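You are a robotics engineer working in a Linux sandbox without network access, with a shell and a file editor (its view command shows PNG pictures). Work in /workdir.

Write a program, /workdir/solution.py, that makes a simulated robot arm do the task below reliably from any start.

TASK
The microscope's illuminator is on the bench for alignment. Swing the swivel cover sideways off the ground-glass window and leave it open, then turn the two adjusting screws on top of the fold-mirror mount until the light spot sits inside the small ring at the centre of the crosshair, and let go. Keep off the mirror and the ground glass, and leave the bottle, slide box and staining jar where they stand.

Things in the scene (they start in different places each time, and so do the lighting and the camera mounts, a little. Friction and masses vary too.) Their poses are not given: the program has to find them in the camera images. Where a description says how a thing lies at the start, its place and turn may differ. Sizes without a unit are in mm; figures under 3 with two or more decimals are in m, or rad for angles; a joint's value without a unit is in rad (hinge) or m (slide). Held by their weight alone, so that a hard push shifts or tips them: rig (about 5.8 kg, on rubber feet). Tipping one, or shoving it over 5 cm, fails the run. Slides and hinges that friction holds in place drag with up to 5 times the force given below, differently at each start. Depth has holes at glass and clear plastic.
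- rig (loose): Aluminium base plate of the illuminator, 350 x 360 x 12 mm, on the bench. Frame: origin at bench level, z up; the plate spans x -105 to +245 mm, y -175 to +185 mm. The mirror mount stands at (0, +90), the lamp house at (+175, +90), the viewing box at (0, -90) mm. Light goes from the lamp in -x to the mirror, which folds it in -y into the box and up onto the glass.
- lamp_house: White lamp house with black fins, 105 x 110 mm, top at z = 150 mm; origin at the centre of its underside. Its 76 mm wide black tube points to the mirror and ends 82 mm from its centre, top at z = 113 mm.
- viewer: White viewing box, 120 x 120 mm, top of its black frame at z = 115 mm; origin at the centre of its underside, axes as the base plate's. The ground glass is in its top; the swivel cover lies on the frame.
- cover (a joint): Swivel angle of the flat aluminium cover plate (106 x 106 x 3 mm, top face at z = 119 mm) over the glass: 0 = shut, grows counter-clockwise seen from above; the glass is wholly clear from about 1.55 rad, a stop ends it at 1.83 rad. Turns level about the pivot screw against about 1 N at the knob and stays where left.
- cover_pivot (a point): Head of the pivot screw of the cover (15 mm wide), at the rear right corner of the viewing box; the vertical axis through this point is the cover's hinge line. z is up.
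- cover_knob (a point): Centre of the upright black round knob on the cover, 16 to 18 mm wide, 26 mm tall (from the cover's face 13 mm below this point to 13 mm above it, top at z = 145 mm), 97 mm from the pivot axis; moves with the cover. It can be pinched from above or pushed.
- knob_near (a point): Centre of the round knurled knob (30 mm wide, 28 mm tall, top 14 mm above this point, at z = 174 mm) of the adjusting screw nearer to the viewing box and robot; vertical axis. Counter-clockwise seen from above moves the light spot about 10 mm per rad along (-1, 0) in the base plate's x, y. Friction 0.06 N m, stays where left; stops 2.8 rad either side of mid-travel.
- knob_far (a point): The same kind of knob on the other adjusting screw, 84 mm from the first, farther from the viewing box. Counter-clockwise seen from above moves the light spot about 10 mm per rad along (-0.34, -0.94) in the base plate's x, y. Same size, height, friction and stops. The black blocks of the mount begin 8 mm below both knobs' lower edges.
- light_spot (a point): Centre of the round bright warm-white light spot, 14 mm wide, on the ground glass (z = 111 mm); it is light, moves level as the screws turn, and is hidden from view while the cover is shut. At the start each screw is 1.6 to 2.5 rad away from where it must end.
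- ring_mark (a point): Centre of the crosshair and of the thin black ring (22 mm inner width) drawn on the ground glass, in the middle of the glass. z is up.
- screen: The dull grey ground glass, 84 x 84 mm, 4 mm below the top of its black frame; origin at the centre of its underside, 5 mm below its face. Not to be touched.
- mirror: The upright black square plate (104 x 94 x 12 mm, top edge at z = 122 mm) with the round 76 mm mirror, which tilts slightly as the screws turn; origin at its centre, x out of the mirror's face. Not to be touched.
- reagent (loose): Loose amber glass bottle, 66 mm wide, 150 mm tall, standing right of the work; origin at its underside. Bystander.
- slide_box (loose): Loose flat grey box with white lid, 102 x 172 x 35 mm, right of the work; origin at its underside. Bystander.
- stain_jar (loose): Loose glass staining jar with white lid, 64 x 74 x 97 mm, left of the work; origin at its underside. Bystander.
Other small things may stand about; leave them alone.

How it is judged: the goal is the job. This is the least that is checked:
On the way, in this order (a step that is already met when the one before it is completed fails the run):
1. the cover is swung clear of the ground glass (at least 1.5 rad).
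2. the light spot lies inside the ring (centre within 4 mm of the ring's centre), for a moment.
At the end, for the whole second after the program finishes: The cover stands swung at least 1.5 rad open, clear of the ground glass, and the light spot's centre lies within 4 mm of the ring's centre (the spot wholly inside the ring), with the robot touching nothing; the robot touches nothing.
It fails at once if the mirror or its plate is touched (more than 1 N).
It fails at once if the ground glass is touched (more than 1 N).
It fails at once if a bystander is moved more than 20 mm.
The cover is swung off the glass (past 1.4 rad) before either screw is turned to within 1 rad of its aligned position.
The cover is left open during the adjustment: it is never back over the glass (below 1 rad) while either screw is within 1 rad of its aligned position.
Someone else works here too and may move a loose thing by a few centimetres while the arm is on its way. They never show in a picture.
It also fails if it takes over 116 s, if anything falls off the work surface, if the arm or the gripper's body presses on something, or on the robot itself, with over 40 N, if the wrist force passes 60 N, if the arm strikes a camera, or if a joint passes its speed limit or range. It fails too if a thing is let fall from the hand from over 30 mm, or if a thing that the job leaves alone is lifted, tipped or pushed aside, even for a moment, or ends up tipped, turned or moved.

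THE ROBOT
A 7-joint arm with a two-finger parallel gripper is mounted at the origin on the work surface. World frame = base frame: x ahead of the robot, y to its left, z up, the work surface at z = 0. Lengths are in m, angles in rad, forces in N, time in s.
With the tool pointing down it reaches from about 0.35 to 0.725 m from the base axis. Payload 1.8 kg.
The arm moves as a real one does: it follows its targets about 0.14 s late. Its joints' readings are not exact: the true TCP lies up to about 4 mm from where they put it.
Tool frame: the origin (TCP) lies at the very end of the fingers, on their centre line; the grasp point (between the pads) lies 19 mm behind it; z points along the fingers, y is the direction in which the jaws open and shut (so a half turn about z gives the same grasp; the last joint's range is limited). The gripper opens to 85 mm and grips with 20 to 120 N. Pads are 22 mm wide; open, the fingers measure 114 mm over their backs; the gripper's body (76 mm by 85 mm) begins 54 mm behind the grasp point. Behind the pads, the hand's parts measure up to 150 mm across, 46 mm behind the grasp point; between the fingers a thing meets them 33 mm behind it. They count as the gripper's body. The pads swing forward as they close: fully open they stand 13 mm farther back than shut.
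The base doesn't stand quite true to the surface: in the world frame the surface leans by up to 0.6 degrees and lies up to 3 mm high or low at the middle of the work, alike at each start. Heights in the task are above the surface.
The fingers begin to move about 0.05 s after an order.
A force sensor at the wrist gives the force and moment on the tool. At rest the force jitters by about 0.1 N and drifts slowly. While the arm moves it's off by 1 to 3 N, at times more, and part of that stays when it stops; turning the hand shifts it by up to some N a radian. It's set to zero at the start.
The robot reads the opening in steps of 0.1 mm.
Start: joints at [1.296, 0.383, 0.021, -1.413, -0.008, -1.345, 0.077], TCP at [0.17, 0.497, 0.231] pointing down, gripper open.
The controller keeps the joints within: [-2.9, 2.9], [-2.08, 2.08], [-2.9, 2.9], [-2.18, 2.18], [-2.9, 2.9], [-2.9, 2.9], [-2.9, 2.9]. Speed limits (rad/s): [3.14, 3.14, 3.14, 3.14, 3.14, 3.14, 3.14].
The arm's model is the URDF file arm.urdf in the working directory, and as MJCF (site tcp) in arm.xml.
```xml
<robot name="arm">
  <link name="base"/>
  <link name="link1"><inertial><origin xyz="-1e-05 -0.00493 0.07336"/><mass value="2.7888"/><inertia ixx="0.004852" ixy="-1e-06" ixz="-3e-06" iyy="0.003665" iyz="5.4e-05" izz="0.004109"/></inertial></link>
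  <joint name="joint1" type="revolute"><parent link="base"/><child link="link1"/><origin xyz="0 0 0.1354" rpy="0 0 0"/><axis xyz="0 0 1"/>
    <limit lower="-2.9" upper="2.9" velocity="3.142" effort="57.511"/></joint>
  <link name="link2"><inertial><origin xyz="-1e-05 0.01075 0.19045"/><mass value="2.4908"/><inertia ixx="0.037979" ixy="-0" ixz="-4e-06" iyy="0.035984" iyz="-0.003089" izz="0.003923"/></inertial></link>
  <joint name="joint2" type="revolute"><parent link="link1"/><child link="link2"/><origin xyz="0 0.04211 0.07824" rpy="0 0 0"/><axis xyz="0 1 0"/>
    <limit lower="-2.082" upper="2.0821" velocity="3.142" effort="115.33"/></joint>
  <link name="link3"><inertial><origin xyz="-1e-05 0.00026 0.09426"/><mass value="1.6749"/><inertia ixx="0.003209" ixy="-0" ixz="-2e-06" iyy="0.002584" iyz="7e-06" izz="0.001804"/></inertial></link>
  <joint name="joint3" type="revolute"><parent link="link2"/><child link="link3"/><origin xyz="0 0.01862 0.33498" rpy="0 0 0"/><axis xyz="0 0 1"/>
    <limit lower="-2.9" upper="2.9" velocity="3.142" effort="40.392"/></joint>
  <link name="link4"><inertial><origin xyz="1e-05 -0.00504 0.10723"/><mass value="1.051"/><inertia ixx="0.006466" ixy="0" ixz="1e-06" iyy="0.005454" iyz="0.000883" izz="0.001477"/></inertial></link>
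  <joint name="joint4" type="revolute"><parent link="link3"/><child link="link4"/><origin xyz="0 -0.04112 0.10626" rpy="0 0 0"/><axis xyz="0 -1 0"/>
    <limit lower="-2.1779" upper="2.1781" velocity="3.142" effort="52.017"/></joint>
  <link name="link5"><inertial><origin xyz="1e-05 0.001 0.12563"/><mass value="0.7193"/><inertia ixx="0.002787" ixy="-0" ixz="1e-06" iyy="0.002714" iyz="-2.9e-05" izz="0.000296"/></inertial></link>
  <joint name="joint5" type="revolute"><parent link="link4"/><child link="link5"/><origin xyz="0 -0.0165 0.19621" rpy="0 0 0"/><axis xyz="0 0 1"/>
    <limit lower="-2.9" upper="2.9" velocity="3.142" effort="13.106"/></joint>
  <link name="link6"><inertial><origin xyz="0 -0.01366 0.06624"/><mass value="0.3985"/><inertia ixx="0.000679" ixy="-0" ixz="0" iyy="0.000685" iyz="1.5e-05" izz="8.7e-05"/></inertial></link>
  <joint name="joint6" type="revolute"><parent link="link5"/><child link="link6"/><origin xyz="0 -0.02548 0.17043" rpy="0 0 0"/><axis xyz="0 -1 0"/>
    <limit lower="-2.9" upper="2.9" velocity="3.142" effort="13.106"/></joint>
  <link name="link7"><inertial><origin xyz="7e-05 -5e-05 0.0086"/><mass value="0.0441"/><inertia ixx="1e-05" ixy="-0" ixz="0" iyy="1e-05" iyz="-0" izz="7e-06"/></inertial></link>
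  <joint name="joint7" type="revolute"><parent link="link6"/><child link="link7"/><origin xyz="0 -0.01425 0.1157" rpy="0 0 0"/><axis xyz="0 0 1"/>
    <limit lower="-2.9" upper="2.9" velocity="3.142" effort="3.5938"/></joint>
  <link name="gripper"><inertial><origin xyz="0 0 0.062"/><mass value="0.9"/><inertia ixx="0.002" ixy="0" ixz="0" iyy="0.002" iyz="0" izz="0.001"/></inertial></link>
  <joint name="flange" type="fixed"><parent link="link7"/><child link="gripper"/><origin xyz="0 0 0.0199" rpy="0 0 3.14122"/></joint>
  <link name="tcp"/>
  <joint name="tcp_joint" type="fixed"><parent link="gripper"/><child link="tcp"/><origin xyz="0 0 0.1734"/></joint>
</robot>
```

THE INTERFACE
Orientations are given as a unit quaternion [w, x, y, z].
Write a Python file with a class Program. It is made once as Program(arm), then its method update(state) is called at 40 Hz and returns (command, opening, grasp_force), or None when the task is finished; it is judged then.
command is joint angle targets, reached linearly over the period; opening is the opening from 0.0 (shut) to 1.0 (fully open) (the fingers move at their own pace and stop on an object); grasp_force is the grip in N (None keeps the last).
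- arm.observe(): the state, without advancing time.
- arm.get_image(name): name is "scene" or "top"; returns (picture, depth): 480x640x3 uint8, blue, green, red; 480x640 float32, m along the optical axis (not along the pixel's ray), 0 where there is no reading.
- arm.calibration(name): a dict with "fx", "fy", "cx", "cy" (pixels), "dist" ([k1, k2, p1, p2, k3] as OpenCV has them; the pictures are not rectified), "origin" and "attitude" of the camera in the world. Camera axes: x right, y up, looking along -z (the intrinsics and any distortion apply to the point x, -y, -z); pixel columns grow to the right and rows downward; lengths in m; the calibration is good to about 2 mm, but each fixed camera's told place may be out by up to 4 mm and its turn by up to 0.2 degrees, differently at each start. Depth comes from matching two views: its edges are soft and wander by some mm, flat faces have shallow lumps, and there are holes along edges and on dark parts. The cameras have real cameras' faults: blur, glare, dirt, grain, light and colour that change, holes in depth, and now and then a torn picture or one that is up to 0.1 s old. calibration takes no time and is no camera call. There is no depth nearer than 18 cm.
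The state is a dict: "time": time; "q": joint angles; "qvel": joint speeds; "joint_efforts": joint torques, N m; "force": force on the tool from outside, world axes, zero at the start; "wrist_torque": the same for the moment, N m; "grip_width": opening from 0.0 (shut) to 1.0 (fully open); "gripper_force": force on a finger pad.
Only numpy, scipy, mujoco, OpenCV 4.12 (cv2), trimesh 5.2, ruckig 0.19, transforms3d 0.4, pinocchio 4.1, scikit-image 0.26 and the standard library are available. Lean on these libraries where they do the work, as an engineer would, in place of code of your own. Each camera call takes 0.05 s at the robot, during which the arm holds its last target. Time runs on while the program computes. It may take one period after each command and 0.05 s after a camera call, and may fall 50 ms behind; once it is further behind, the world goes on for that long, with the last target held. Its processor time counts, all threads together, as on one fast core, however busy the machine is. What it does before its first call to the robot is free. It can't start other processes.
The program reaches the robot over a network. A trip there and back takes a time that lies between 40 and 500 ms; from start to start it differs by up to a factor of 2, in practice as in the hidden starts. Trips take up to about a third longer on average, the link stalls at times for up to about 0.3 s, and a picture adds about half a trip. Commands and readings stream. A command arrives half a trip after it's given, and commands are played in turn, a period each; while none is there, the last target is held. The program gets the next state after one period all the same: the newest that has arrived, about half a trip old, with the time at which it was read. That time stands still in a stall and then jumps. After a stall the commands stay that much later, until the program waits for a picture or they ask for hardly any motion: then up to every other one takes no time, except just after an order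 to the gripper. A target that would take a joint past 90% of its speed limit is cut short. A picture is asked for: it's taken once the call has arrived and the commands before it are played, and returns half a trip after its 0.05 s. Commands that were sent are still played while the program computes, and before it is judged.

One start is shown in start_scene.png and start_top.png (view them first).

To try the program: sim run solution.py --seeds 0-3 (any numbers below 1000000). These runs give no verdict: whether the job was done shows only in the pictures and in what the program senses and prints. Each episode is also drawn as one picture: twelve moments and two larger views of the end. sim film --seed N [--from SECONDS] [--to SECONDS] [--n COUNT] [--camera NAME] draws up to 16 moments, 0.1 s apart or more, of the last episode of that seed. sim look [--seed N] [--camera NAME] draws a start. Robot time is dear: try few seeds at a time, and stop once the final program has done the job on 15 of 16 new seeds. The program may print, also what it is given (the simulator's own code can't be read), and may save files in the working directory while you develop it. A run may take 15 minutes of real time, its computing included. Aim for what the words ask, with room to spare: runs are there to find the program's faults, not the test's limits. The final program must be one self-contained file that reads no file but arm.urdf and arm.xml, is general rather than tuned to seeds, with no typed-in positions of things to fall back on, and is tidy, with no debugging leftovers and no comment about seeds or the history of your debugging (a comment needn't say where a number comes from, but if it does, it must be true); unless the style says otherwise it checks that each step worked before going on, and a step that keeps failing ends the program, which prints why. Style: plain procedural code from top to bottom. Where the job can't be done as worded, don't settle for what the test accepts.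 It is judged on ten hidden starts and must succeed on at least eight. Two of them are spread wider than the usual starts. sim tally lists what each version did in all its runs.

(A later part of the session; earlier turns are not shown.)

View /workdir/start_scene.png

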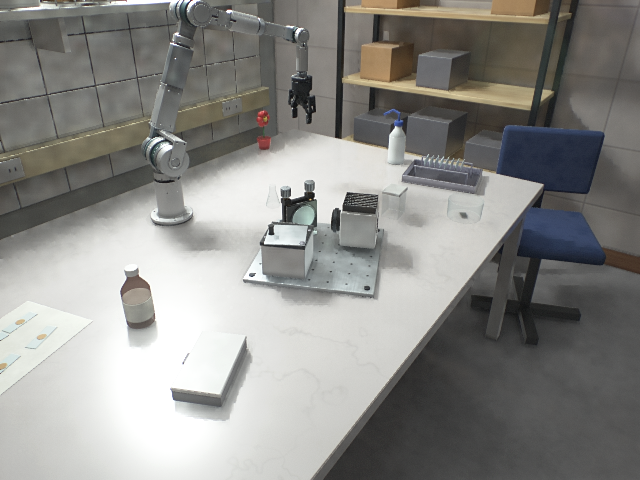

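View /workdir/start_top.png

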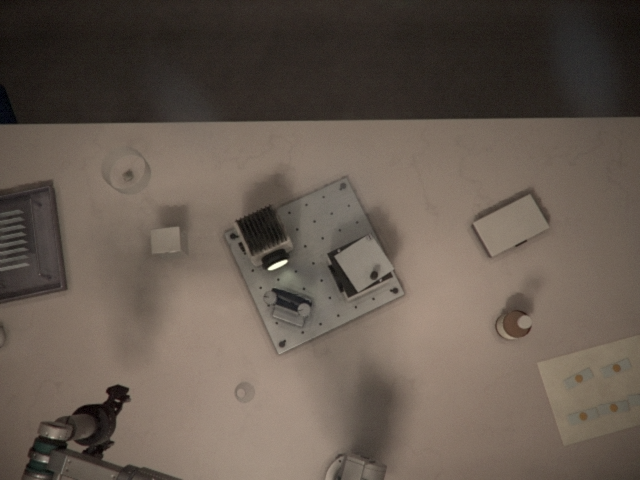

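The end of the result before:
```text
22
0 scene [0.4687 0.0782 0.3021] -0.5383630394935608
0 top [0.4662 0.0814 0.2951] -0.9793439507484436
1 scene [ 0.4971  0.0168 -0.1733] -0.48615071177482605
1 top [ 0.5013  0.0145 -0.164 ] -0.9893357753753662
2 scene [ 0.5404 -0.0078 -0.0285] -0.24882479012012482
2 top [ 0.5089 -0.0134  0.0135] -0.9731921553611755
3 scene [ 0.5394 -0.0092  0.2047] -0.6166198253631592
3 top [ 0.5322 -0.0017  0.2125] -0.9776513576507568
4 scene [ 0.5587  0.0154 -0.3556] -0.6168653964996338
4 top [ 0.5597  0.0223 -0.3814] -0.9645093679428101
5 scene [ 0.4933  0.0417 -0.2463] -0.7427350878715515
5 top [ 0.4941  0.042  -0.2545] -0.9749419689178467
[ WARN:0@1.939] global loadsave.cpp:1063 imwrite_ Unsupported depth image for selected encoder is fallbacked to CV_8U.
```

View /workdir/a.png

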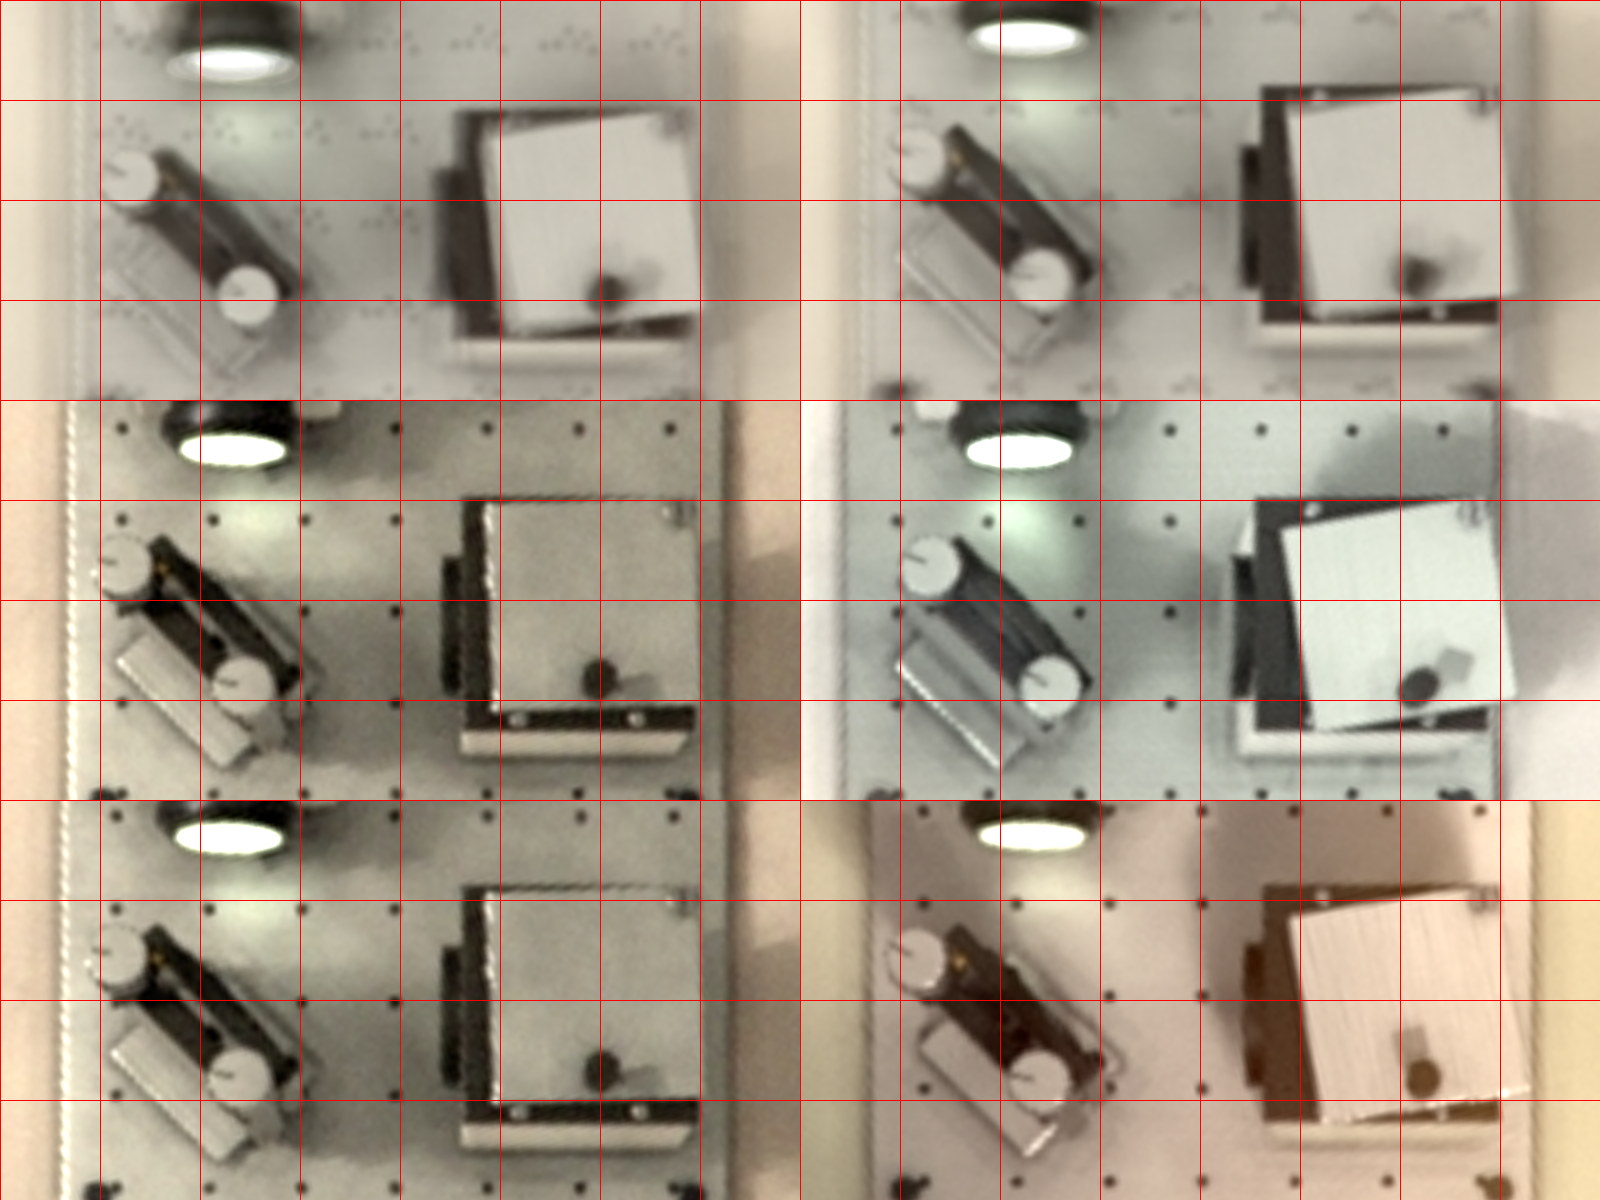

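```bash
cd /workdir; cat > base.py <<'E'
import os
from types import SimpleNamespace

import cv2
import mujoco
import numpy as np
from scipy.ndimage import map_coordinates
from scipy.optimize import minimize
from scipy.spatial.transform import Rotation

DT = 0.025
JAW = 0.085

# The rig, in the frame of its base plate.
PLATE = (-0.105, 0.245, -0.175, 0.185)
PLATE_Z = 0.012
KNOBS = {"near": np.array([-0.0467, 0.0773]), "far": np.array([0.0127, 0.1367])}
PIVOT = np.array([0.050, -0.141])
COVER_ARM = np.array([-0.087, 0.043])
GLASS = np.array([0.0, -0.090])
HOVER_Z = 0.215

class Failed(Exception):
    """A step could not be done."""


def rot(angle):
    return np.array([[np.cos(angle), -np.sin(angle)], [np.sin(angle), np.cos(angle)]])


def on_rig(rig, xy, z):
    """World points of rig-frame points xy at height z; rig is (x, y, yaw)."""
    xy = np.asarray(xy) @ rot(rig[2]).T + rig[:2]
    return np.concatenate([xy, np.full(xy.shape[:-1] + (1,), z)], axis=-1)


def make_camera(arm, name):
    cal = arm.calibration(name)
    w, x, y, z = cal["attitude"]
    cam = SimpleNamespace(name=name, origin=np.asarray(cal["origin"]), dist=np.asarray(cal["dist"], float))
    cam.axes = Rotation.from_quat([x, y, z, w]).as_matrix() * [1, -1, -1]
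    cam.matrix = np.array([[cal["fx"], 0, cal["cx"]], [0, cal["fy"], cal["cy"]], [0, 0, 1]])
    pixels = np.mgrid[:480, :640][::-1].reshape(2, -1).T.astype(np.float32)
    flat = cv2.undistortPoints(pixels[:, None], cam.matrix, cam.dist).reshape(480, 640, 2)
    cam.rays = (np.dstack([flat, np.ones((480, 640))]) @ cam.axes.T).astype(np.float32)
    return cam


def project(cam, points):
    local = (points - cam.origin) @ cam.axes
    flat = local[..., :2] / local[..., 2:]
    r2 = (flat ** 2).sum(axis=-1, keepdims=True)
    k1, k2, _, _, k3 = cam.dist
    return flat * (1 + r2 * (k1 + r2 * (k2 + r2 * k3))) * cam.matrix.diagonal()[:2] + cam.matrix[:2, 2]


def sample(image, cam, points):
    """Values of a one-channel image where the world points appear in it."""
    uv = project(cam, points)
    return map_coordinates(image, [uv[..., 1], uv[..., 0]], order=1, mode="nearest")


def snap(r, cam):
    """A colour picture and the world points of its pixels (NaN without depth)."""
    picture, depth = r.arm.get_image(cam.name)
    depth = cv2.medianBlur(depth, 5)
    depth[depth == 0] = np.nan
    return picture.astype(np.float32), cam.rays * depth[..., None] + cam.origin.astype(np.float32)


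def rough_rig(points):
    """Rig pose to about a centimetre: match the outline of its tall parts in a height map."""
    cell, size, corner = 0.006, 200, np.array([0.0, -0.6])
    points = points[np.isfinite(points[..., 2])]
    ij = ((points[:, :2] - corner) / cell).astype(int)
    inside = ((ij >= 0) & (ij < size)).all(axis=1)
    index, z = ij[inside] @ [size, 1], points[inside, 2]
    votes = ((z > 0.085) & (z < 0.19)).astype(float) - (z < 0.05)
    seen = np.sign(np.bincount(index, votes, size * size)).reshape(size, size).astype(np.float32)
    half = 52
    grid = np.moveaxis(np.mgrid[-half:half + 1, -half:half + 1], 0, -1) * cell
    best = (-np.inf, None)
    for yaw in np.arange(-1.2, 1.21, 0.06):
        x, y = np.moveaxis(grid @ rot(yaw), -1, 0)
        plate = (x > PLATE[0]) & (x < PLATE[1]) & (y > PLATE[2]) & (y < PLATE[3])
        lamp = (abs(x - 0.175) < 0.053) & (abs(y - 0.09) < 0.055)
        viewer = (abs(x) < 0.06) & (abs(y + 0.09) < 0.06)
        mount = (abs(x + y - 0.09) < 0.075) & (abs(y - x - 0.11) < 0.03)
        template = np.where(lamp | viewer | mount, 2.0, -1.0 * plate).astype(np.float32)
        _, score, _, (j, i) = cv2.minMaxLoc(cv2.matchTemplate(seen, template, cv2.TM_CCORR))
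        if score > best[0]:
            best = (score, np.append(corner + (np.array([i, j]) + half + 0.5) * cell, yaw))
    return best[1]


def plate_holes():
    """The holes of the plate's 50 mm grid that no part of the rig hides from above."""
    x, y = np.meshgrid(np.linspace(-0.08, 0.22, 7), np.linspace(-0.145, 0.155, 7))
    lamp = (x > 0.1) & (y > 0.02)
    viewer = (abs(x) < 0.075) & (y < -0.01)
    mount = (abs(x) < 0.06) & (y > 0.03)
    feet = (abs(x - 0.07) > 0.14) & (abs(y - 0.005) > 0.14)
    return np.stack([x, y], axis=-1)[~(lamp | viewer | mount | feet)]


def fit_rig(cam, picture, points):
    """Rig pose to about a millimetre from the plate's holes, or None if they do not match."""
    rough = rough_rig(points)
    holes = plate_holes()
    holes = holes[~(sample(points[..., 2], cam, on_rig(rough, holes, PLATE_Z)) > 0.05)]
    if len(holes) < 6:
        return None
    grey = np.log(picture.mean(axis=2) + 5)
    dots = np.tanh((cv2.GaussianBlur(grey, (0, 0), 2) - cv2.GaussianBlur(grey, (0, 0), 0.9)) / 0.1)
    shifts = np.mgrid[-9:10, -9:10, 0:1].reshape(3, -1).T * 0.002
    yaws = np.arange(-0.1, 0.101, 0.01)
    scores = np.array([sample(dots, cam, on_rig(rough + [0, 0, yaw], holes, PLATE_Z) + shifts[:, None]).mean(axis=1)
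                       for yaw in yaws])
    i, j = np.unravel_index(scores.argmax(), scores.shape)
    start = rough + shifts[j] + [0, 0, yaws[i]]
    simplex = start + np.vstack([np.zeros(3), np.diag([0.001, 0.001, 0.005])])
    fit = minimize(lambda rig: -sample(dots, cam, on_rig(rig, holes, PLATE_Z)).mean(), start,
                   method="Nelder-Mead", options={"initial_simplex": simplex, "xatol": 1e-4, "fatol": 1e-2})
    print('fit',len(holes),rough.round(3),fit.x.round(4),round(fit.fun,2))
    return fit.x if -fit.fun > 0.5 else None


def tool_pose(r, q):
    r.data.qpos[:] = q
    mujoco.mj_kinematics(r.model, r.data)
    return r.data.site_xpos[0].copy(), r.data.site_xmat[0].reshape(3, 3).copy()


def solve_arm(r, pos, yaw):
    """Joint angles for the tool pointing down at pos, its jaws opening along the heading yaw."""
    c, s = np.cos(yaw), np.sin(yaw)
    goal = np.array([[-s, c, 0], [c, s, 0], [0, 0, -1]])
    q, jac, free = r.q.copy(), np.zeros((6, 7)), [0, 1, 3, 4, 5, 6]
    for _ in range(20):
        at, axes = tool_pose(r, q)
        error = np.append(pos - at, Rotation.from_matrix(goal @ axes.T).as_rotvec())
        if np.abs(error).max() < 1e-5:
            return q
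        mujoco.mj_comPos(r.model, r.data)
        mujoco.mj_jacSite(r.model, r.data, jac[:3], jac[3:], 0)
        q[free] += np.linalg.solve(jac[:, free], error)
    raise Failed("out of reach")


def step(r):
    r.q = solve_arm(r, r.pos, r.yaw)
    r.state = yield r.q, r.gap / JAW, r.grip


def wait(r, seconds):
    for _ in range(round(seconds / DT)):
        yield from step(r)


def move(r, pos=None, yaw=None, gap=None, speed=0.25):
    start = np.append(r.pos, [r.yaw, r.gap])
    end = np.append(r.pos if pos is None else pos, [r.yaw if yaw is None else yaw, r.gap if gap is None else gap])
    d = end - start
    n = int(max(0.3 + np.linalg.norm(d[:3]) / speed, 0.3+abs(d[3]) / 1.2) / DT)
    for u in np.arange(1, n + 1) / n:
        now = start + d * u ** 3 * (10 - 15 * u + 6 * u * u)
        r.pos, r.yaw, r.gap = now[:3], now[3], now[4]
        yield from step(r)


class Program:
    def __init__(self, arm):
        r = SimpleNamespace(arm=arm)
        r.model = mujoco.MjModel.from_xml_path("arm.xml")
        r.data = mujoco.MjData(r.model)
        r.top, r.scene = make_camera(arm, "top"), make_camera(arm, "scene")
        r.state = arm.observe()
        r.q = np.array(r.state["q"])
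        r.pos, axes = tool_pose(r, r.q)
        r.yaw = np.arctan2(axes[1, 1], axes[0, 1])
        r.gap, r.grip = JAW, 20.0
        self.r=r
        self.steps = job(r)
        self.started=False

    def update(self, state):
        try:
            if not self.started:
                self.started=True
                return next(self.steps)
            return self.steps.send(state)
        except StopIteration:
            return None
E
cat > t.py <<'E'
from base import *
import pickle,time
for k in range(6):
    d=pickle.load(open(f'data/c{k}.pkl','rb'))
    arm=SimpleNamespace(calibration=lambda n:d[n+'_cal'],get_image=lambda n:d[n][0],observe=lambda:d['st'])
    import base;base.job=lambda r:None
    r=Program(arm).r;t=time.time();fit_rig(r.top,*snap(r,r.top));print(time.time()-t,np.load(f'data/f{k}.npy'))
print(r.pos,r.yaw,r.q,solve_arm(r,r.pos,r.yaw),tool_pose(r,r.q))
E
python t.py
```

```text
fit 22 [0.465 0.081 0.3  ] [0.4663 0.0815 0.2949] -0.98
0.08575153350830078 [0.46618615 0.08144798 0.29508615]
fit 22 [ 0.501  0.009 -0.12 ] [ 0.5014  0.0146 -0.1645] -0.99
0.08292007446289062 [ 0.5012792   0.01449493 -0.16398617]
fit 21 [ 0.507 -0.021  0.06 ] [ 0.5089 -0.0133  0.0133] -0.98
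0.0818023681640625 [ 0.50891801 -0.013397    0.01350978]
fit 22 [ 0.537 -0.003  0.24 ] [ 0.5322 -0.0017  0.2126] -0.97
0.08000516891479492 [ 0.53216153 -0.00166018  0.21249072]
fit 22 [ 0.561  0.021 -0.36 ] [ 0.5596  0.0223 -0.3814] -0.96
0.08031249046325684 [ 0.55965181  0.02231777 -0.38135526]
fit 22 [ 0.495  0.039 -0.24 ] [ 0.4941  0.0419 -0.2535] -0.97
0.08208250999450684 [ 0.49409354  0.04202742 -0.2545273 ]
[0.16693854 0.49858859 0.23063444] -0.3271892297593219 [ 1.29416861e+00  3.83461738e-01  2.57627985e-02 -1.41384949e+00
 -5.18107810e-04 -1.34207132e+00  7.49399699e-02] [ 1.29957469  0.38459845  0.0257628  -1.41315998 -0.00991905 -1.34396042
  0.08245262] (array([0.16693854, 0.49858859, 0.23063444]), array([[ 0.32139662,  0.94690863, -0.00826145],
       [ 0.94694325, -0.3213688 ,  0.00453515],
       [ 0.0016394 , -0.00928071, -0.99995559]]))
```

```bash
cd /workdir; cat > e1_tail.py <<'E'

import pickle
LOG=[];IM=[]
_step=step
def step(r):
    yield from _step(r)
    s=r.state
    LOG.append(np.r_[s['time'],r.pos,r.yaw,r.gap,tool_pose(r,s['q'])[0],s['force'],s['wrist_torque'],s['grip_width']*JAW,s['gripper_force'],s['q']-r.q])
def shot(r):
    IM.append({n:r.arm.get_image(n) for n in('top','scene')})
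def job(r):
    rig=fit_rig(r.top,*snap(r,r.top))
    k=on_rig(rig,KNOBS['near'],HOVER_Z)
    yield from move(r,k+[0,0,.01],-1.57)
    yield from wait(r,.5)
    rig=fit_rig(r.top,*snap(r,r.top));shot(r)
    k=on_rig(rig,KNOBS['near'],.152)
    yield from move(r,k,gap=.06,speed=.08)
    for yaw in(-1.57,0,-1.57):
        yield from move(r,yaw=yaw,gap=.055)
        yield from wait(r,.8)
        f0=r.state['force'].copy()
        while r.gap>.02 and np.linalg.norm(r.state['force']-f0)<3:
            r.gap-=.008*DT
            yield from step(r)
        yield from wait(r,.8)
        df=r.state['force']-f0;wd=r.state['grip_width']*JAW
        print(yaw,r.gap,wd,df)
        yield from move(r,gap=.055)
    shot(r)
    yield from move(r,k+[0,0,.07],speed=.1)
    pickle.dump((np.array(LOG),IM,rig,{n:r.arm.calibration(n) for n in('top','scene')}),open('data/e1.pkl','wb'))
E
cat base.py e1_tail.py > e1.py; sim run e1.py --seeds 0; cat > pl.py <<'E'
import pickle,numpy as np,cv2,sys
def plot(t,rows,fn='a.png'):
    out=[]
    for name,Y in rows:
        Y=np.atleast_2d(Y.T);im=np.full((220,1800,3),255,'uint8');lo,hi=Y.min(),Y.max()+1e-9
        for s in range(int(t[0]),int(t[-1])+1):
            x=int((s-t[0])/(t[-1]-t[0])*1790);cv2.line(im,(x,0),(x,220),(225,)*3);cv2.putText(im,str(s),(x,215),0,.4,(0,0,0))
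        y0=int(210-(0-lo)/(hi-lo)*200);cv2.line(im,(0,y0),(1800,y0),(180,)*3)
        for y,c in zip(Y,[(0,0,255),(0,160,0),(255,0,0),(0,0,0),(255,0,255),(0,200,200),(200,200,0)]):
            cv2.polylines(im,[np.c_[(t-t[0])/(t[-1]-t[0])*1790,210-(y-lo)/(hi-lo)*200].astype('i4')],0,c)
        cv2.putText(im,f'{name} [{lo:.3f},{hi:.3f}]',(5,15),0,.6,(0,0,0));out.append(im)
    cv2.imwrite(fn,np.vstack(out))
if __name__=='__main__':
    L=pickle.load(open(sys.argv[1],'rb'))[0]
    if len(sys.argv)>2:L=L[(L[:,0]>float(sys.argv[2]))&(L[:,0]<float(sys.argv[3]))]
    plot(L[:,0],[('poserr mm',np.clip((L[:,6:9]-L[:,1:4])*1e3,-4,4)),('F',L[:,9:12]),('M',L[:,12:15]),('gap',L[:,[5,15]]*1e3),('gf',L[:,16]),('yaw',L[:,4]),('z',L[:,3])])
E
python pl.py data/e1.pkl; ls pics
```

View /workdir/a.png

```text
seed 0: ran (30.84 s, 0.17 s of it while the program computed)
  peaks (forces smoothed over 0.04 s; joint_speed as a share of its limit): {'wrist_N': 3.85, 'joint_speed': 0.59}
  printed:
    fit 22 [ 0.513 -0.021  0.06 ] [ 0.5089 -0.0133  0.0135] -0.97
    fit 20 [ 0.513 -0.021  0.06 ] [ 0.509  -0.0133  0.0134] -0.92
    -1.57 0.019800000000000213 0.02907617096018736 [-0.39559904 -0.29914438  1.58816544]
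    0 0.027400000000000167 0.02907617096018736 [2.81987851 0.63518702 1.67396747]
    -1.57 0.019800000000000213 0.02907617096018736 [-0.14927222  0.66190748  2.39535732]
seed 0 drawn, picture: /workdir/pics/film_7_0.png
1 run
film_7_0.png
```

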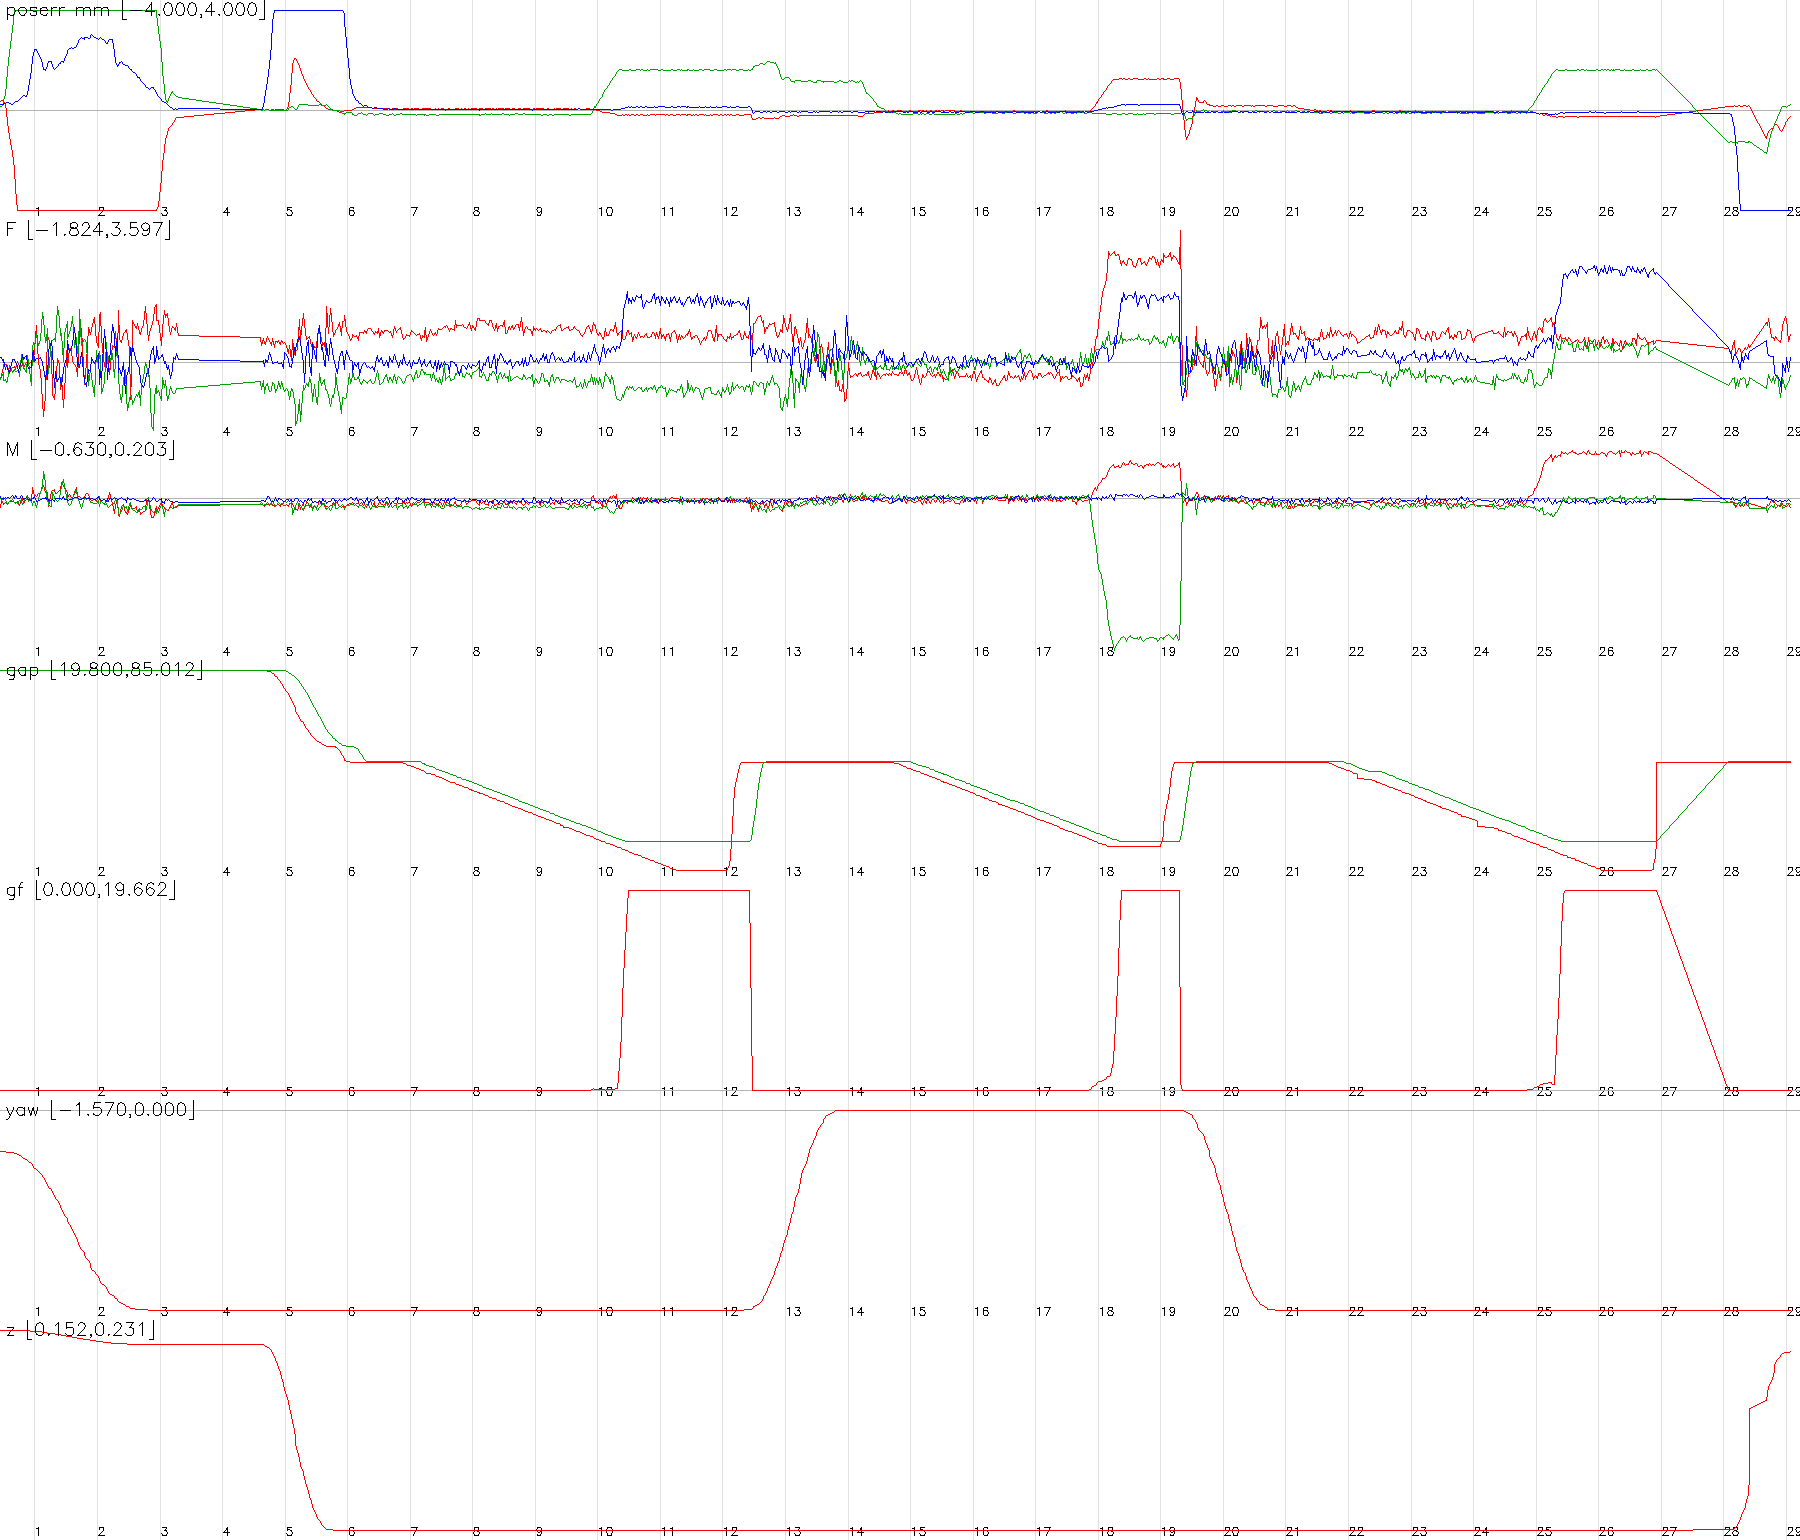

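```bash
cd /workdir; cat > solution.py <<'E'
"""Open the illuminator's swivel cover, then centre the light spot with the two mirror screws.

The top camera finds the rig. Pinching a screw knob, without turning it, measures how far the
camera and the arm disagree. The cover is then swung open by its knob, and each screw is turned
until the camera shows its share of the spot's error gone.

Functions that move the arm are generators: they yield one command per control period.
"""
from types import SimpleNamespace

import cv2
import mujoco
import numpy as np
from scipy.ndimage import map_coordinates
from scipy.optimize import minimize
from scipy.spatial.transform import Rotation

DT = 0.025
JAW = 0.085
TRIES = 3
TIME_LIMIT = 110.0

# The rig's layout in the frame of its base plate (m, rad).
PLATE = (-0.105, 0.245, -0.175, 0.185)
PLATE_Z = 0.012
SCREWS = {"near": np.array([-0.0467, 0.0773]), "far": np.array([0.0127, 0.1367])}
SCREW_WIDTH = 0.030
SPOT_PER_RAD = 0.010 * np.array([[-1.0, -0.34], [0.0, -0.94]])  # columns: near, far
PIVOT = np.array([0.050, -0.141])
COVER_ARM = np.array([-0.087, 0.043])  # from the pivot to the knob of the shut cover
COVER_KNOB_WIDTH = 0.017
COVER_KNOB_Z = 0.140
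GLASS = np.array([0.0, -0.090])
GLASS_Z = 0.111

# Fingertip heights, and what counts as done.
HOVER_Z = 0.205
SCREW_GRIP_Z = 0.153
COVER_GRIP_Z = 0.130
COVER_GOAL = 1.72
COVER_CLEAR = 1.60
SCREW_TOLERANCE = 0.07
SPOT_TOLERANCE = 0.002


class Failed(Exception):
    """A step could not be done."""


def rot(angle):
    return np.array([[np.cos(angle), -np.sin(angle)], [np.sin(angle), np.cos(angle)]])


def on_rig(rig, xy, z):
    """World points of the rig-frame points xy at height z; rig is (x, y, yaw)."""
    xy = np.asarray(xy) @ rot(rig[2]).T + rig[:2]
    return np.concatenate([xy, np.full(xy.shape[:-1] + (1,), z)], axis=-1)


def cover_knob(angle):
    return PIVOT + rot(angle) @ COVER_ARM


# ---------------------------------------------------------------- seeing

def make_camera(arm, name):
    cal = arm.calibration(name)
    w, x, y, z = cal["attitude"]
    cam = SimpleNamespace(name=name, origin=np.asarray(cal["origin"]), dist=np.asarray(cal["dist"], float))
    cam.axes = Rotation.from_quat([x, y, z, w]).as_matrix() * [1, -1, -1]
    cam.matrix = np.array([[cal["fx"], 0, cal["cx"]], [0, cal["fy"], cal["cy"]], [0, 0, 1]])
    pixels = np.mgrid[:480, :640][::-1].reshape(2, -1).T.astype(np.float32)
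    flat = cv2.undistortPoints(pixels[:, None], cam.matrix, cam.dist).reshape(480, 640, 2)
    cam.rays = (np.dstack([flat, np.ones((480, 640))]) @ cam.axes.T).astype(np.float32)
    return cam


def sample(image, cam, points):
    """Values of a one-channel image at the places where the world points appear in it."""
    local = (points - cam.origin) @ cam.axes
    flat = local[..., :2] / local[..., 2:]
    r2 = (flat ** 2).sum(axis=-1, keepdims=True)
    k1, k2, _, _, k3 = cam.dist
    uv = flat * (1 + r2 * (k1 + r2 * (k2 + r2 * k3))) * cam.matrix.diagonal()[:2] + cam.matrix[:2, 2]
    return map_coordinates(image, [uv[..., 1], uv[..., 0]], order=1, mode="nearest")


def snap(r):
    """A grey picture and the world points of its pixels (NaN where there is no depth)."""
    picture, depth = r.arm.get_image(r.cam.name)
    depth = cv2.medianBlur(depth, 5)
    depth[depth == 0] = np.nan
    grey = cv2.cvtColor(picture.astype(np.float32), cv2.COLOR_BGR2GRAY)
    return grey, r.cam.rays * depth[..., None] + r.cam.origin.astype(np.float32)


def rough_rig(points):
    """The rig's pose to about a centimetre, from the outline of its tall parts in a height map."""
    cell, size, corner = 0.006, 220, np.array([-0.06, -0.66])
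    points = points[np.isfinite(points[..., 2])]
    ij = np.floor((points[:, :2] - corner) / cell).astype(int)
    inside = ((ij >= 0) & (ij < size)).all(axis=1)
    index, z = ij[inside] @ [size, 1], points[inside, 2]
    votes = ((z > 0.085) & (z < 0.19)).astype(float) - (z < 0.05)
    seen = np.sign(np.bincount(index, votes, size * size)).reshape(size, size).astype(np.float32)
    half = 52
    grid = np.moveaxis(np.mgrid[-half:half + 1, -half:half + 1], 0, -1) * cell
    best_score, best = -np.inf, None
    for yaw in np.arange(-1.2, 1.21, 0.06):
        x, y = np.moveaxis(grid @ rot(yaw), -1, 0)
        plate = (x > PLATE[0]) & (x < PLATE[1]) & (y > PLATE[2]) & (y < PLATE[3])
        lamp = (abs(x - 0.175) < 0.053) & (abs(y - 0.09) < 0.055)
        viewer = (abs(x) < 0.06) & (abs(y + 0.09) < 0.06)
        mount = (abs(x + y - 0.09) < 0.075) & (abs(y - x - 0.11) < 0.03)
        template = np.where(lamp | viewer | mount, 2.0, -1.0 * plate).astype(np.float32)
        _, score, _, (j, i) = cv2.minMaxLoc(cv2.matchTemplate(seen, template, cv2.TM_CCORR))
        if score > best_score:
            best_score, best = score, np.append(corner + (np.array([i, j]) + half + 0.5) * cell, yaw)
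    return best


def plate_holes():
    """The holes of the plate's 50 mm grid that no part of the rig hides from above."""
    x, y = np.meshgrid(np.linspace(-0.08, 0.22, 7), np.linspace(-0.145, 0.155, 7))
    lamp = (x > 0.1) & (y > 0.02)
    viewer = (abs(x) < 0.075) & (y < -0.01)
    mount = (abs(x) < 0.06) & (y > 0.03)
    feet = (abs(x - 0.07) > 0.14) & (abs(y - 0.005) > 0.14)
    return np.stack([x, y], axis=-1)[~(lamp | viewer | mount | feet)]


def fit_rig(cam, grey, points):
    """The rig's pose to about a millimetre from the plate's holes, or None if they do not match."""
    rough = rough_rig(points)
    holes = plate_holes()
    holes = holes[~(sample(points[..., 2], cam, on_rig(rough, holes, PLATE_Z)) > 0.05)]
    if len(holes) < 6:
        return None
    level = np.log(grey + 5)
    dots = np.tanh((cv2.GaussianBlur(level, (0, 0), 2) - cv2.GaussianBlur(level, (0, 0), 0.9)) / 0.1)
    shifts = np.mgrid[-10:11, -10:11, 0:1].reshape(3, -1).T * 0.002
    yaws = np.arange(-0.12, 0.121, 0.01)
    scores = np.array([sample(dots, cam, on_rig(rough + [0, 0, yaw], holes, PLATE_Z) + shifts[:, None]).mean(axis=1)
                       for yaw in yaws])
    i, j = np.unravel_index(scores.argmax(), scores.shape)
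    start = rough + shifts[j] + [0, 0, yaws[i]]
    simplex = start + np.vstack([np.zeros(3), np.diag([0.001, 0.001, 0.005])])
    fit = minimize(lambda rig: -sample(dots, cam, on_rig(rig, holes, PLATE_Z)).mean(), start,
                   method="Nelder-Mead", options={"initial_simplex": simplex, "xatol": 1e-4, "fatol": 1e-2})
    return fit.x if -fit.fun > 0.6 else None


def look(r):
    """Take a picture and update the rig's pose from it."""
    for _ in range(2 * TRIES):
        grey, points = snap(r)
        rig = fit_rig(r.cam, grey, points)
        if rig is not None:
            r.rig = rig
            return grey, points
    raise Failed("the rig is not to be seen")


def cover_angle(r, grey, points):
    """The cover's angle, from its black knob against the light plate, or None if that is hidden."""
    angles = np.arange(-0.1, 1.95, 0.01)
    knobs = np.array([cover_knob(angle) for angle in angles])[:, None]
    circle = np.array([rot(a)[:, 0] for a in np.linspace(0, 2 * np.pi, 12, endpoint=False)])
    core = on_rig(r.rig, knobs + 0.004 * circle, COVER_KNOB_Z)
    around = on_rig(r.rig, knobs + 0.014 * circle, COVER_KNOB_Z)
    level = np.log(grey + 5)
    contrast = np.percentile(sample(level, r.cam, around), 25, axis=1) - sample(level, r.cam, core).mean(axis=1)
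    contrast[(sample(points[..., 2], r.cam, around) > 0.19).any(axis=1)] = 0
    peak = contrast.argmax()
    if contrast[peak] < 0.2:
        return None
    weights = np.clip(contrast - 0.5 * contrast[peak], 0, None) * (abs(angles - angles[peak]) < 0.15)
    return np.average(angles, weights=weights)


def spot_error(r, grey, points):
    """The light spot's place relative to the ring, in the rig's axes, or None if it is not seen."""
    cell = 0.001
    grid = np.moveaxis(np.mgrid[-41:42, -41:42], 0, -1) * cell
    glass = on_rig(r.rig, GLASS + grid, GLASS_Z)
    if (sample(points[..., 2], r.cam, glass) > 0.19).mean() > 0.02:
        return None
    patch = sample(grey, r.cam, glass)
    smooth = cv2.GaussianBlur(patch, (0, 0), 3)
    peak = np.unravel_index(smooth.argmax(), smooth.shape)
    ground = np.median(patch)
    if smooth[peak] < 1.15 * ground:
        return None
    share = (patch - ground) / (smooth[peak] - ground)
    weights = np.clip(share - 0.4, 0, 0.4) * (np.linalg.norm(grid - grid[peak], axis=-1) < 0.013)
    return np.tensordot(weights, grid, 2) / weights.sum()


def measure(r, finder, agreement, what):
    """The mean of what finder reads in two pictures that agree."""
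    readings = []
    for _ in range(2 * TRIES):
        value = finder(r, *look(r))
        if value is None:
            continue
        for earlier in readings:
            if np.linalg.norm(value - earlier) < agreement:
                return (value + earlier) / 2
        readings.append(value)
    raise Failed(f"{what} is not to be seen")


# ---------------------------------------------------------------- moving

def tool_pose(r, q):
    r.data.qpos[:] = q
    mujoco.mj_kinematics(r.model, r.data)
    return r.data.site("tcp").xpos.copy(), r.data.site("tcp").xmat.reshape(3, 3).copy()


def solve_arm(r):
    """Joint angles for the tool pointing down at r.pos, its jaws opening along the heading r.yaw."""
    c, s = np.cos(r.yaw), np.sin(r.yaw)
    goal = np.array([[-s, c, 0], [c, s, 0], [0, 0, -1]])
    q, jacobian, free = r.q.copy(), np.zeros((6, 7)), [0, 1, 3, 4, 5, 6]
    for _ in range(20):
        pos, axes = tool_pose(r, q)
        error = np.append(r.pos - pos, Rotation.from_matrix(goal @ axes.T).as_rotvec())
        if abs(error).max() < 1e-5 and (abs(q) < r.model.jnt_range[:, 1]).all():
            return q
        mujoco.mj_comPos(r.model, r.data)
        mujoco.mj_jacSite(r.model, r.data, jacobian[:3], jacobian[3:], r.model.site("tcp").id)
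        q[free] += np.linalg.solve(jacobian[:, free], error)
    raise Failed(f"the arm cannot reach {r.pos.round(3)}")


def step(r):
    """Command the present target for one period."""
    r.q = solve_arm(r)
    yield r.q, r.gap / JAW, r.grip


def ease(seconds):
    """A minimum-jerk rise from 0 to 1, one value per period."""
    u = np.linspace(0, 1, int(seconds / DT) + 1)[1:]
    return u ** 3 * (10 - 15 * u + 6 * u * u)


def move(r, pos=None, yaw=None, speed=0.25, force_limit=np.inf):
    """Move in a straight line. Stops short and returns False if the force changes by force_limit."""
    start_pos, start_yaw, start_force = r.pos, r.yaw, np.array(r.state["force"])
    shift = np.zeros(3) if pos is None else pos - start_pos
    turn = 0.0 if yaw is None else yaw - start_yaw
    for u in ease(0.3 + max(np.linalg.norm(shift) / speed, abs(turn) / 1.1)):
        r.pos, r.yaw = start_pos + u * shift, start_yaw + u * turn
        yield from step(r)
        if np.linalg.norm(r.state["force"] - start_force) > force_limit:
            return False
    return True


def settle(r):
    """Hold the target until the readings show that the arm has come to rest there."""
    calm = 0
    for _ in range(60):
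        yield from step(r)
        still = abs(r.state["qvel"]).max() < 0.04 and abs(r.state["q"] - r.q).max() < 0.03
        calm = calm + 1 if still else 0
        if calm == 4:
            return


def pinch(r, width, grip):
    """Close gently on a knob, letting it draw the hand onto its centre. True if it is then held."""
    jaw_axis = np.append(rot(r.yaw)[:, 0], 0)
    r.grip, held = 20.0, 0
    for _ in range(200):
        r.gap = max(r.gap - 0.02 * DT, width - 0.008)
        drawn = (tool_pose(r, r.state["q"])[0] - r.pos) @ jaw_axis
        r.pos = r.pos + 0.3 * (drawn - np.clip(drawn, -0.0003, 0.0003)) * jaw_axis
        yield from step(r)
        held = held + 1 if r.state["gripper_force"] > 12 else 0
        if held == 10:
            r.gap, r.grip = 0.0, grip
            return abs(r.state["grip_width"] * JAW - width) < 0.004
    return False


def release(r, gap):
    r.gap = gap
    for _ in range(80):
        yield from step(r)
        if abs(r.state["grip_width"] * JAW - gap) < 0.003:
            return
    raise Failed("the fingers do not open")


def rise(r):
    yield from move(r, np.append(r.pos[:2], max(r.pos[2], HOVER_Z)), speed=0.12)


def arm_point(r, xy, z):
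    """Where the arm must be sent to reach a point of the rig."""
    return on_rig(r.rig, xy, z) + np.append(r.offset, 0)


def straddle(r, xy, z, yaw, gap):
    """Lower the open fingers around the knob at xy, starting over if the rig is moved meanwhile."""
    r.gap = gap
    for _ in range(2 * TRIES):
        yield from move(r, arm_point(r, xy, HOVER_Z), yaw)
        yield from settle(r)
        look(r)
        if np.linalg.norm(arm_point(r, xy, HOVER_Z) - r.pos) > 0.003:
            continue
        if (yield from move(r, arm_point(r, xy, z), speed=0.05, force_limit=8.0)):
            yield from settle(r)
            look(r)
            if np.linalg.norm(arm_point(r, xy, z) - r.pos) < 0.003:
                return
        yield from rise(r)
    raise Failed("the fingers do not get down around the knob")


def neutral_yaw(r, xy):
    """The jaw heading that has the last joint at mid-range above the rig's point xy."""
    x, y, _ = on_rig(r.rig, xy, 0)
    return np.arctan2(y, x) - np.pi / 2


# ---------------------------------------------------------------- the job

def measure_offset(r):
    """Find the camera-to-arm offset by pinching the near screw's knob in two directions."""
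    knob = SCREWS["near"]
    for _ in range(TRIES):
        yaw = neutral_yaw(r, knob)
        yield from straddle(r, knob, SCREW_GRIP_Z, yaw + np.pi / 2, 0.065)
        held = yield from pinch(r, SCREW_WIDTH, 20.0)
        yield from release(r, 0.058)
        if held:
            yield from move(r, yaw=yaw)
            yield from settle(r)
            held = yield from pinch(r, SCREW_WIDTH, 20.0)
            yield from release(r, 0.058)
        before = on_rig(r.rig, knob, 0)
        look(r)
        seen = on_rig(r.rig, knob, 0)
        yield from rise(r)
        if held and np.linalg.norm(seen - before) < 0.003:
            r.offset = (r.pos - seen)[:2]
            return
    raise Failed("the near screw's knob is not found by touch")


def swing_cover(r, angle):
    """Take the cover by its knob, jaws along the knob's path, and swing it from angle to open."""
    heading = np.arctan2(COVER_ARM[1], COVER_ARM[0]) - 1.5 * np.pi
    yield from straddle(r, cover_knob(angle), COVER_GRIP_Z, r.rig[2] + heading + angle, 0.042)
    if (yield from pinch(r, COVER_KNOB_WIDTH, 20.0)):
        start_yaw, start_force = r.yaw, np.array(r.state["force"])
        slack = r.pos - arm_point(r, cover_knob(angle), COVER_GRIP_Z)
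        for u in ease(0.5 + 1.8 * abs(COVER_GOAL - angle)):
            turn = u * (COVER_GOAL - angle)
            r.pos = arm_point(r, cover_knob(angle + turn), COVER_GRIP_Z) + (1 - u) * slack
            r.yaw = start_yaw + turn
            yield from step(r)
            if np.linalg.norm(r.state["force"] - start_force) > 20:
                break
        yield from settle(r)
    yield from release(r, 0.042)
    yield from rise(r)


def open_cover(r):
    """Swing the cover until it is seen open from the hand's waiting place above the mirror mount."""
    for attempt in range(TRIES + 1):
        angle = measure(r, cover_angle, 0.04, "the cover's knob")
        if angle > COVER_CLEAR:
            return
        if attempt < TRIES:
            yield from swing_cover(r, angle)
            yield from move(r, arm_point(r, SCREWS["far"], HOVER_Z), neutral_yaw(r, SCREWS["far"]))
            yield from settle(r)
    raise Failed(f"the cover stays at {angle:.2f} rad")


def turns_needed(r):
    """How far each screw must turn, counter-clockwise, to bring the spot to the ring's centre."""
    error = measure(r, spot_error, 0.0015, "the light spot")
    return dict(zip(("near", "far"), np.linalg.solve(SPOT_PER_RAD, -error))), np.linalg.norm(error)


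def adjust_screw(r, name, turn):
    """Grip a screw and turn it, looking after each turn, until its share of the error is gone."""
    neutral = neutral_yaw(r, SCREWS[name])
    yield from straddle(r, SCREWS[name], SCREW_GRIP_Z, neutral - turn / 2, 0.050)
    if (yield from pinch(r, SCREW_WIDTH, 60.0)):
        for _ in range(TRIES + 1):
            if abs(r.yaw + turn - neutral) > 2.5:
                break
            free = yield from move(r, yaw=r.yaw + turn, force_limit=25.0)
            yield from settle(r)
            before, turn = turn, turns_needed(r)[0][name]
            if not free or abs(turn) < SCREW_TOLERANCE or abs(turn) > abs(before) + 0.2:
                break
    yield from release(r, 0.050)
    yield from rise(r)
    yield from settle(r)


def centre_spot(r):
    """Adjust the screws until the spot is seen centred with the hand off them."""
    for attempt in range(2 * TRIES + 1):
        turns, error = turns_needed(r)
        if error < SPOT_TOLERANCE:
            return error
        if attempt == 2 * TRIES or r.state["time"] > TIME_LIMIT - 15:
            raise Failed(f"the spot stays {1000 * error:.1f} mm from the ring's centre")
        # Only the far screw moves the spot in y, so it goes first.
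        name = "far" if abs(turns["far"]) > 1.5 * SCREW_TOLERANCE else "near"
        yield from adjust_screw(r, name, turns[name])


def job(r):
    try:
        look(r)
        yield from measure_offset(r)
        yield from settle(r)
        yield from open_cover(r)
        error = yield from centre_spot(r)
        angle = measure(r, cover_angle, 0.04, "the cover's knob")
        if angle < COVER_CLEAR - 0.04:
            raise Failed(f"the cover has gone back to {angle:.2f} rad")
        print(f"Done: cover open {angle:.2f} rad, spot {1000 * error:.1f} mm from the ring's centre.")
    except Failed as why:
        print(f"Stopped: {why}.")


class Program:
    def __init__(self, arm):
        r = self.robot = SimpleNamespace(arm=arm, offset=np.zeros(2), gap=JAW, grip=20.0)
        r.model = mujoco.MjModel.from_xml_path("arm.xml")
        r.data = mujoco.MjData(r.model)
        r.cam = make_camera(arm, "top")
        r.q = np.array(arm.observe()["q"])
        r.pos, axes = tool_pose(r, r.q)
        r.yaw = np.arctan2(axes[1, 1], axes[0, 1])
        self.commands = job(r)

    def update(self, state):
        self.robot.state = state
        return next(self.commands, None)
E
cat > dbg_tail.py <<'E'


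import pickle,os,time as _t
LOG=[];IM=[];R=[]
_step=step
def step(r):
    yield from _step(r)
    s=r.state
    LOG.append(np.r_[s['time'],r.pos,r.yaw,r.gap,tool_pose(r,s['q'])[0],s['force'],s['wrist_torque'],s['grip_width']*JAW,s['gripper_force'],s['q']-r.q])
def _wrap(name):
    f=globals()[name]
    def g(*a):
        v=f(*a);t=R[0].state['time']
        if name=='fit_rig':
            if v is None or len(R)<2 or np.abs(v-R[-1]).max()>.004: print(f'{t:.1f}',name,None if v is None else v.round(4))
            if v is not None:R.append(v)
            IM[-1]['rig']=v
        else:
            IM[-1][name]=v
            print(f'{t:.1f}',name,None if v is None else np.round(v*(1000 if name=='spot_error' else 1),2))
        return v
    globals()[name]=g
for n in('fit_rig','cover_angle','spot_error'):_wrap(n)
_pinch=pinch
def pinch(r,*a):
    p=r.pos.copy();v=yield from _pinch(r,*a)
    print(f"{r.state['time']:.1f} pinch",v,((r.pos-p)*1e3).round(1),round(r.state['grip_width']*85,1),'off',(r.offset*1e3).round(1));return v
_job=job
def job(r):
    R.append(r);arm=r.arm
    def gi(n):
        x=arm.get_image(n);IM.append({'t':r.state['time'],'im':(x[0],x[1].astype('f2'))});return x
    r.arm=SimpleNamespace(get_image=gi)
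    yield from _job(r)
    fn='data/r_%d_%d.pkl'%(R[1][0]*1e3,R[1][1]*1e3) if len(R)>1 else 'data/r_none.pkl';print(fn)
    pickle.dump((np.array(LOG),IM,{n:arm.calibration(n) for n in('top','scene')},arm.get_image('scene')[0]),open(fn,'wb'))
E
cat solution.py dbg_tail.py > dbg.py; sim run dbg.py --seeds 0
```

```text
seed 0: ran (73.08 s, 0.16 s of it while the program computed)
  peaks (forces smoothed over 0.04 s; joint_speed as a share of its limit): {'wrist_N': 6.77, 'joint_speed': 0.59}
  printed:
    0.0 fit_rig [ 0.5089 -0.0133  0.0135]
    5.1 fit_rig [ 0.509  -0.0127  0.0085]
    7.9 pinch True [1.1 0.1 0. ] 28.9 off [0. 0.]
    12.6 pinch True [-0.2  1.1  0. ] 28.9 off [0. 0.]
    14.7 cover_angle 0.1
    14.7 cover_angle 0.1
    21.8 pinch True [0.3 0.8 0. ] 14.6 off [0.9 1. ]
    29.7 cover_angle 1.66
    29.7 cover_angle 1.66
    29.7 spot_error [-34.2  -19.36]
    29.7 spot_error [-34.2  -19.38]
    37.4 pinch True [0. 0. 0.] 29.1 off [0.9 1. ]
    40.0 spot_error [-25.61  -0.73]
    40.0 spot_error [-25.61  -0.72]
    41.6 spot_error [-25.2  -0. ]
    41.6 spot_error [-25.18   0.07]
    44.1 spot_error [-2.498e+01  1.000e-02]
    44.1 spot_error [-24.96  -0.  ]
    51.9 pinch True [0. 0. 0.] 28.9 off [0.9 1. ]
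    54.9 fit_rig [ 0.509  -0.0127  0.0085]
    54.9 spot_error [ 0.49 -3.45]
    54.9 spot_error [ 0.5  -3.42]
    56.7 fit_rig [ 0.509  -0.0132  0.0129]
    56.7 spot_error [-1.68 -2.8 ]
    56.7 spot_error [-1.68 -2.86]
    59.1 spot_error [-1.61 -2.7 ]
    59.1 spot_error [-1.63 -2.72]
    66.0 pinch True [-0.2  0.5  0. ] 29.1 off [0.9 1. ]
    67.2 spot_error [-0.7  -0.06]
    67.2 spot_error [-0.69 -0.06]
    69.6 spot_error [-0.63 -0.04]
    69.6 spot_error [-0.65 -0.03]
    69.6 cover_angle 1.66
    69.6 cover_angle 1.66
    Done: cover open 1.66 rad, spot 0.6 mm from the ring's centre.
    data/r_508_-13.pkl
seed 0 drawn, picture: /workdir/pics/film_8_0.png
1 run
```

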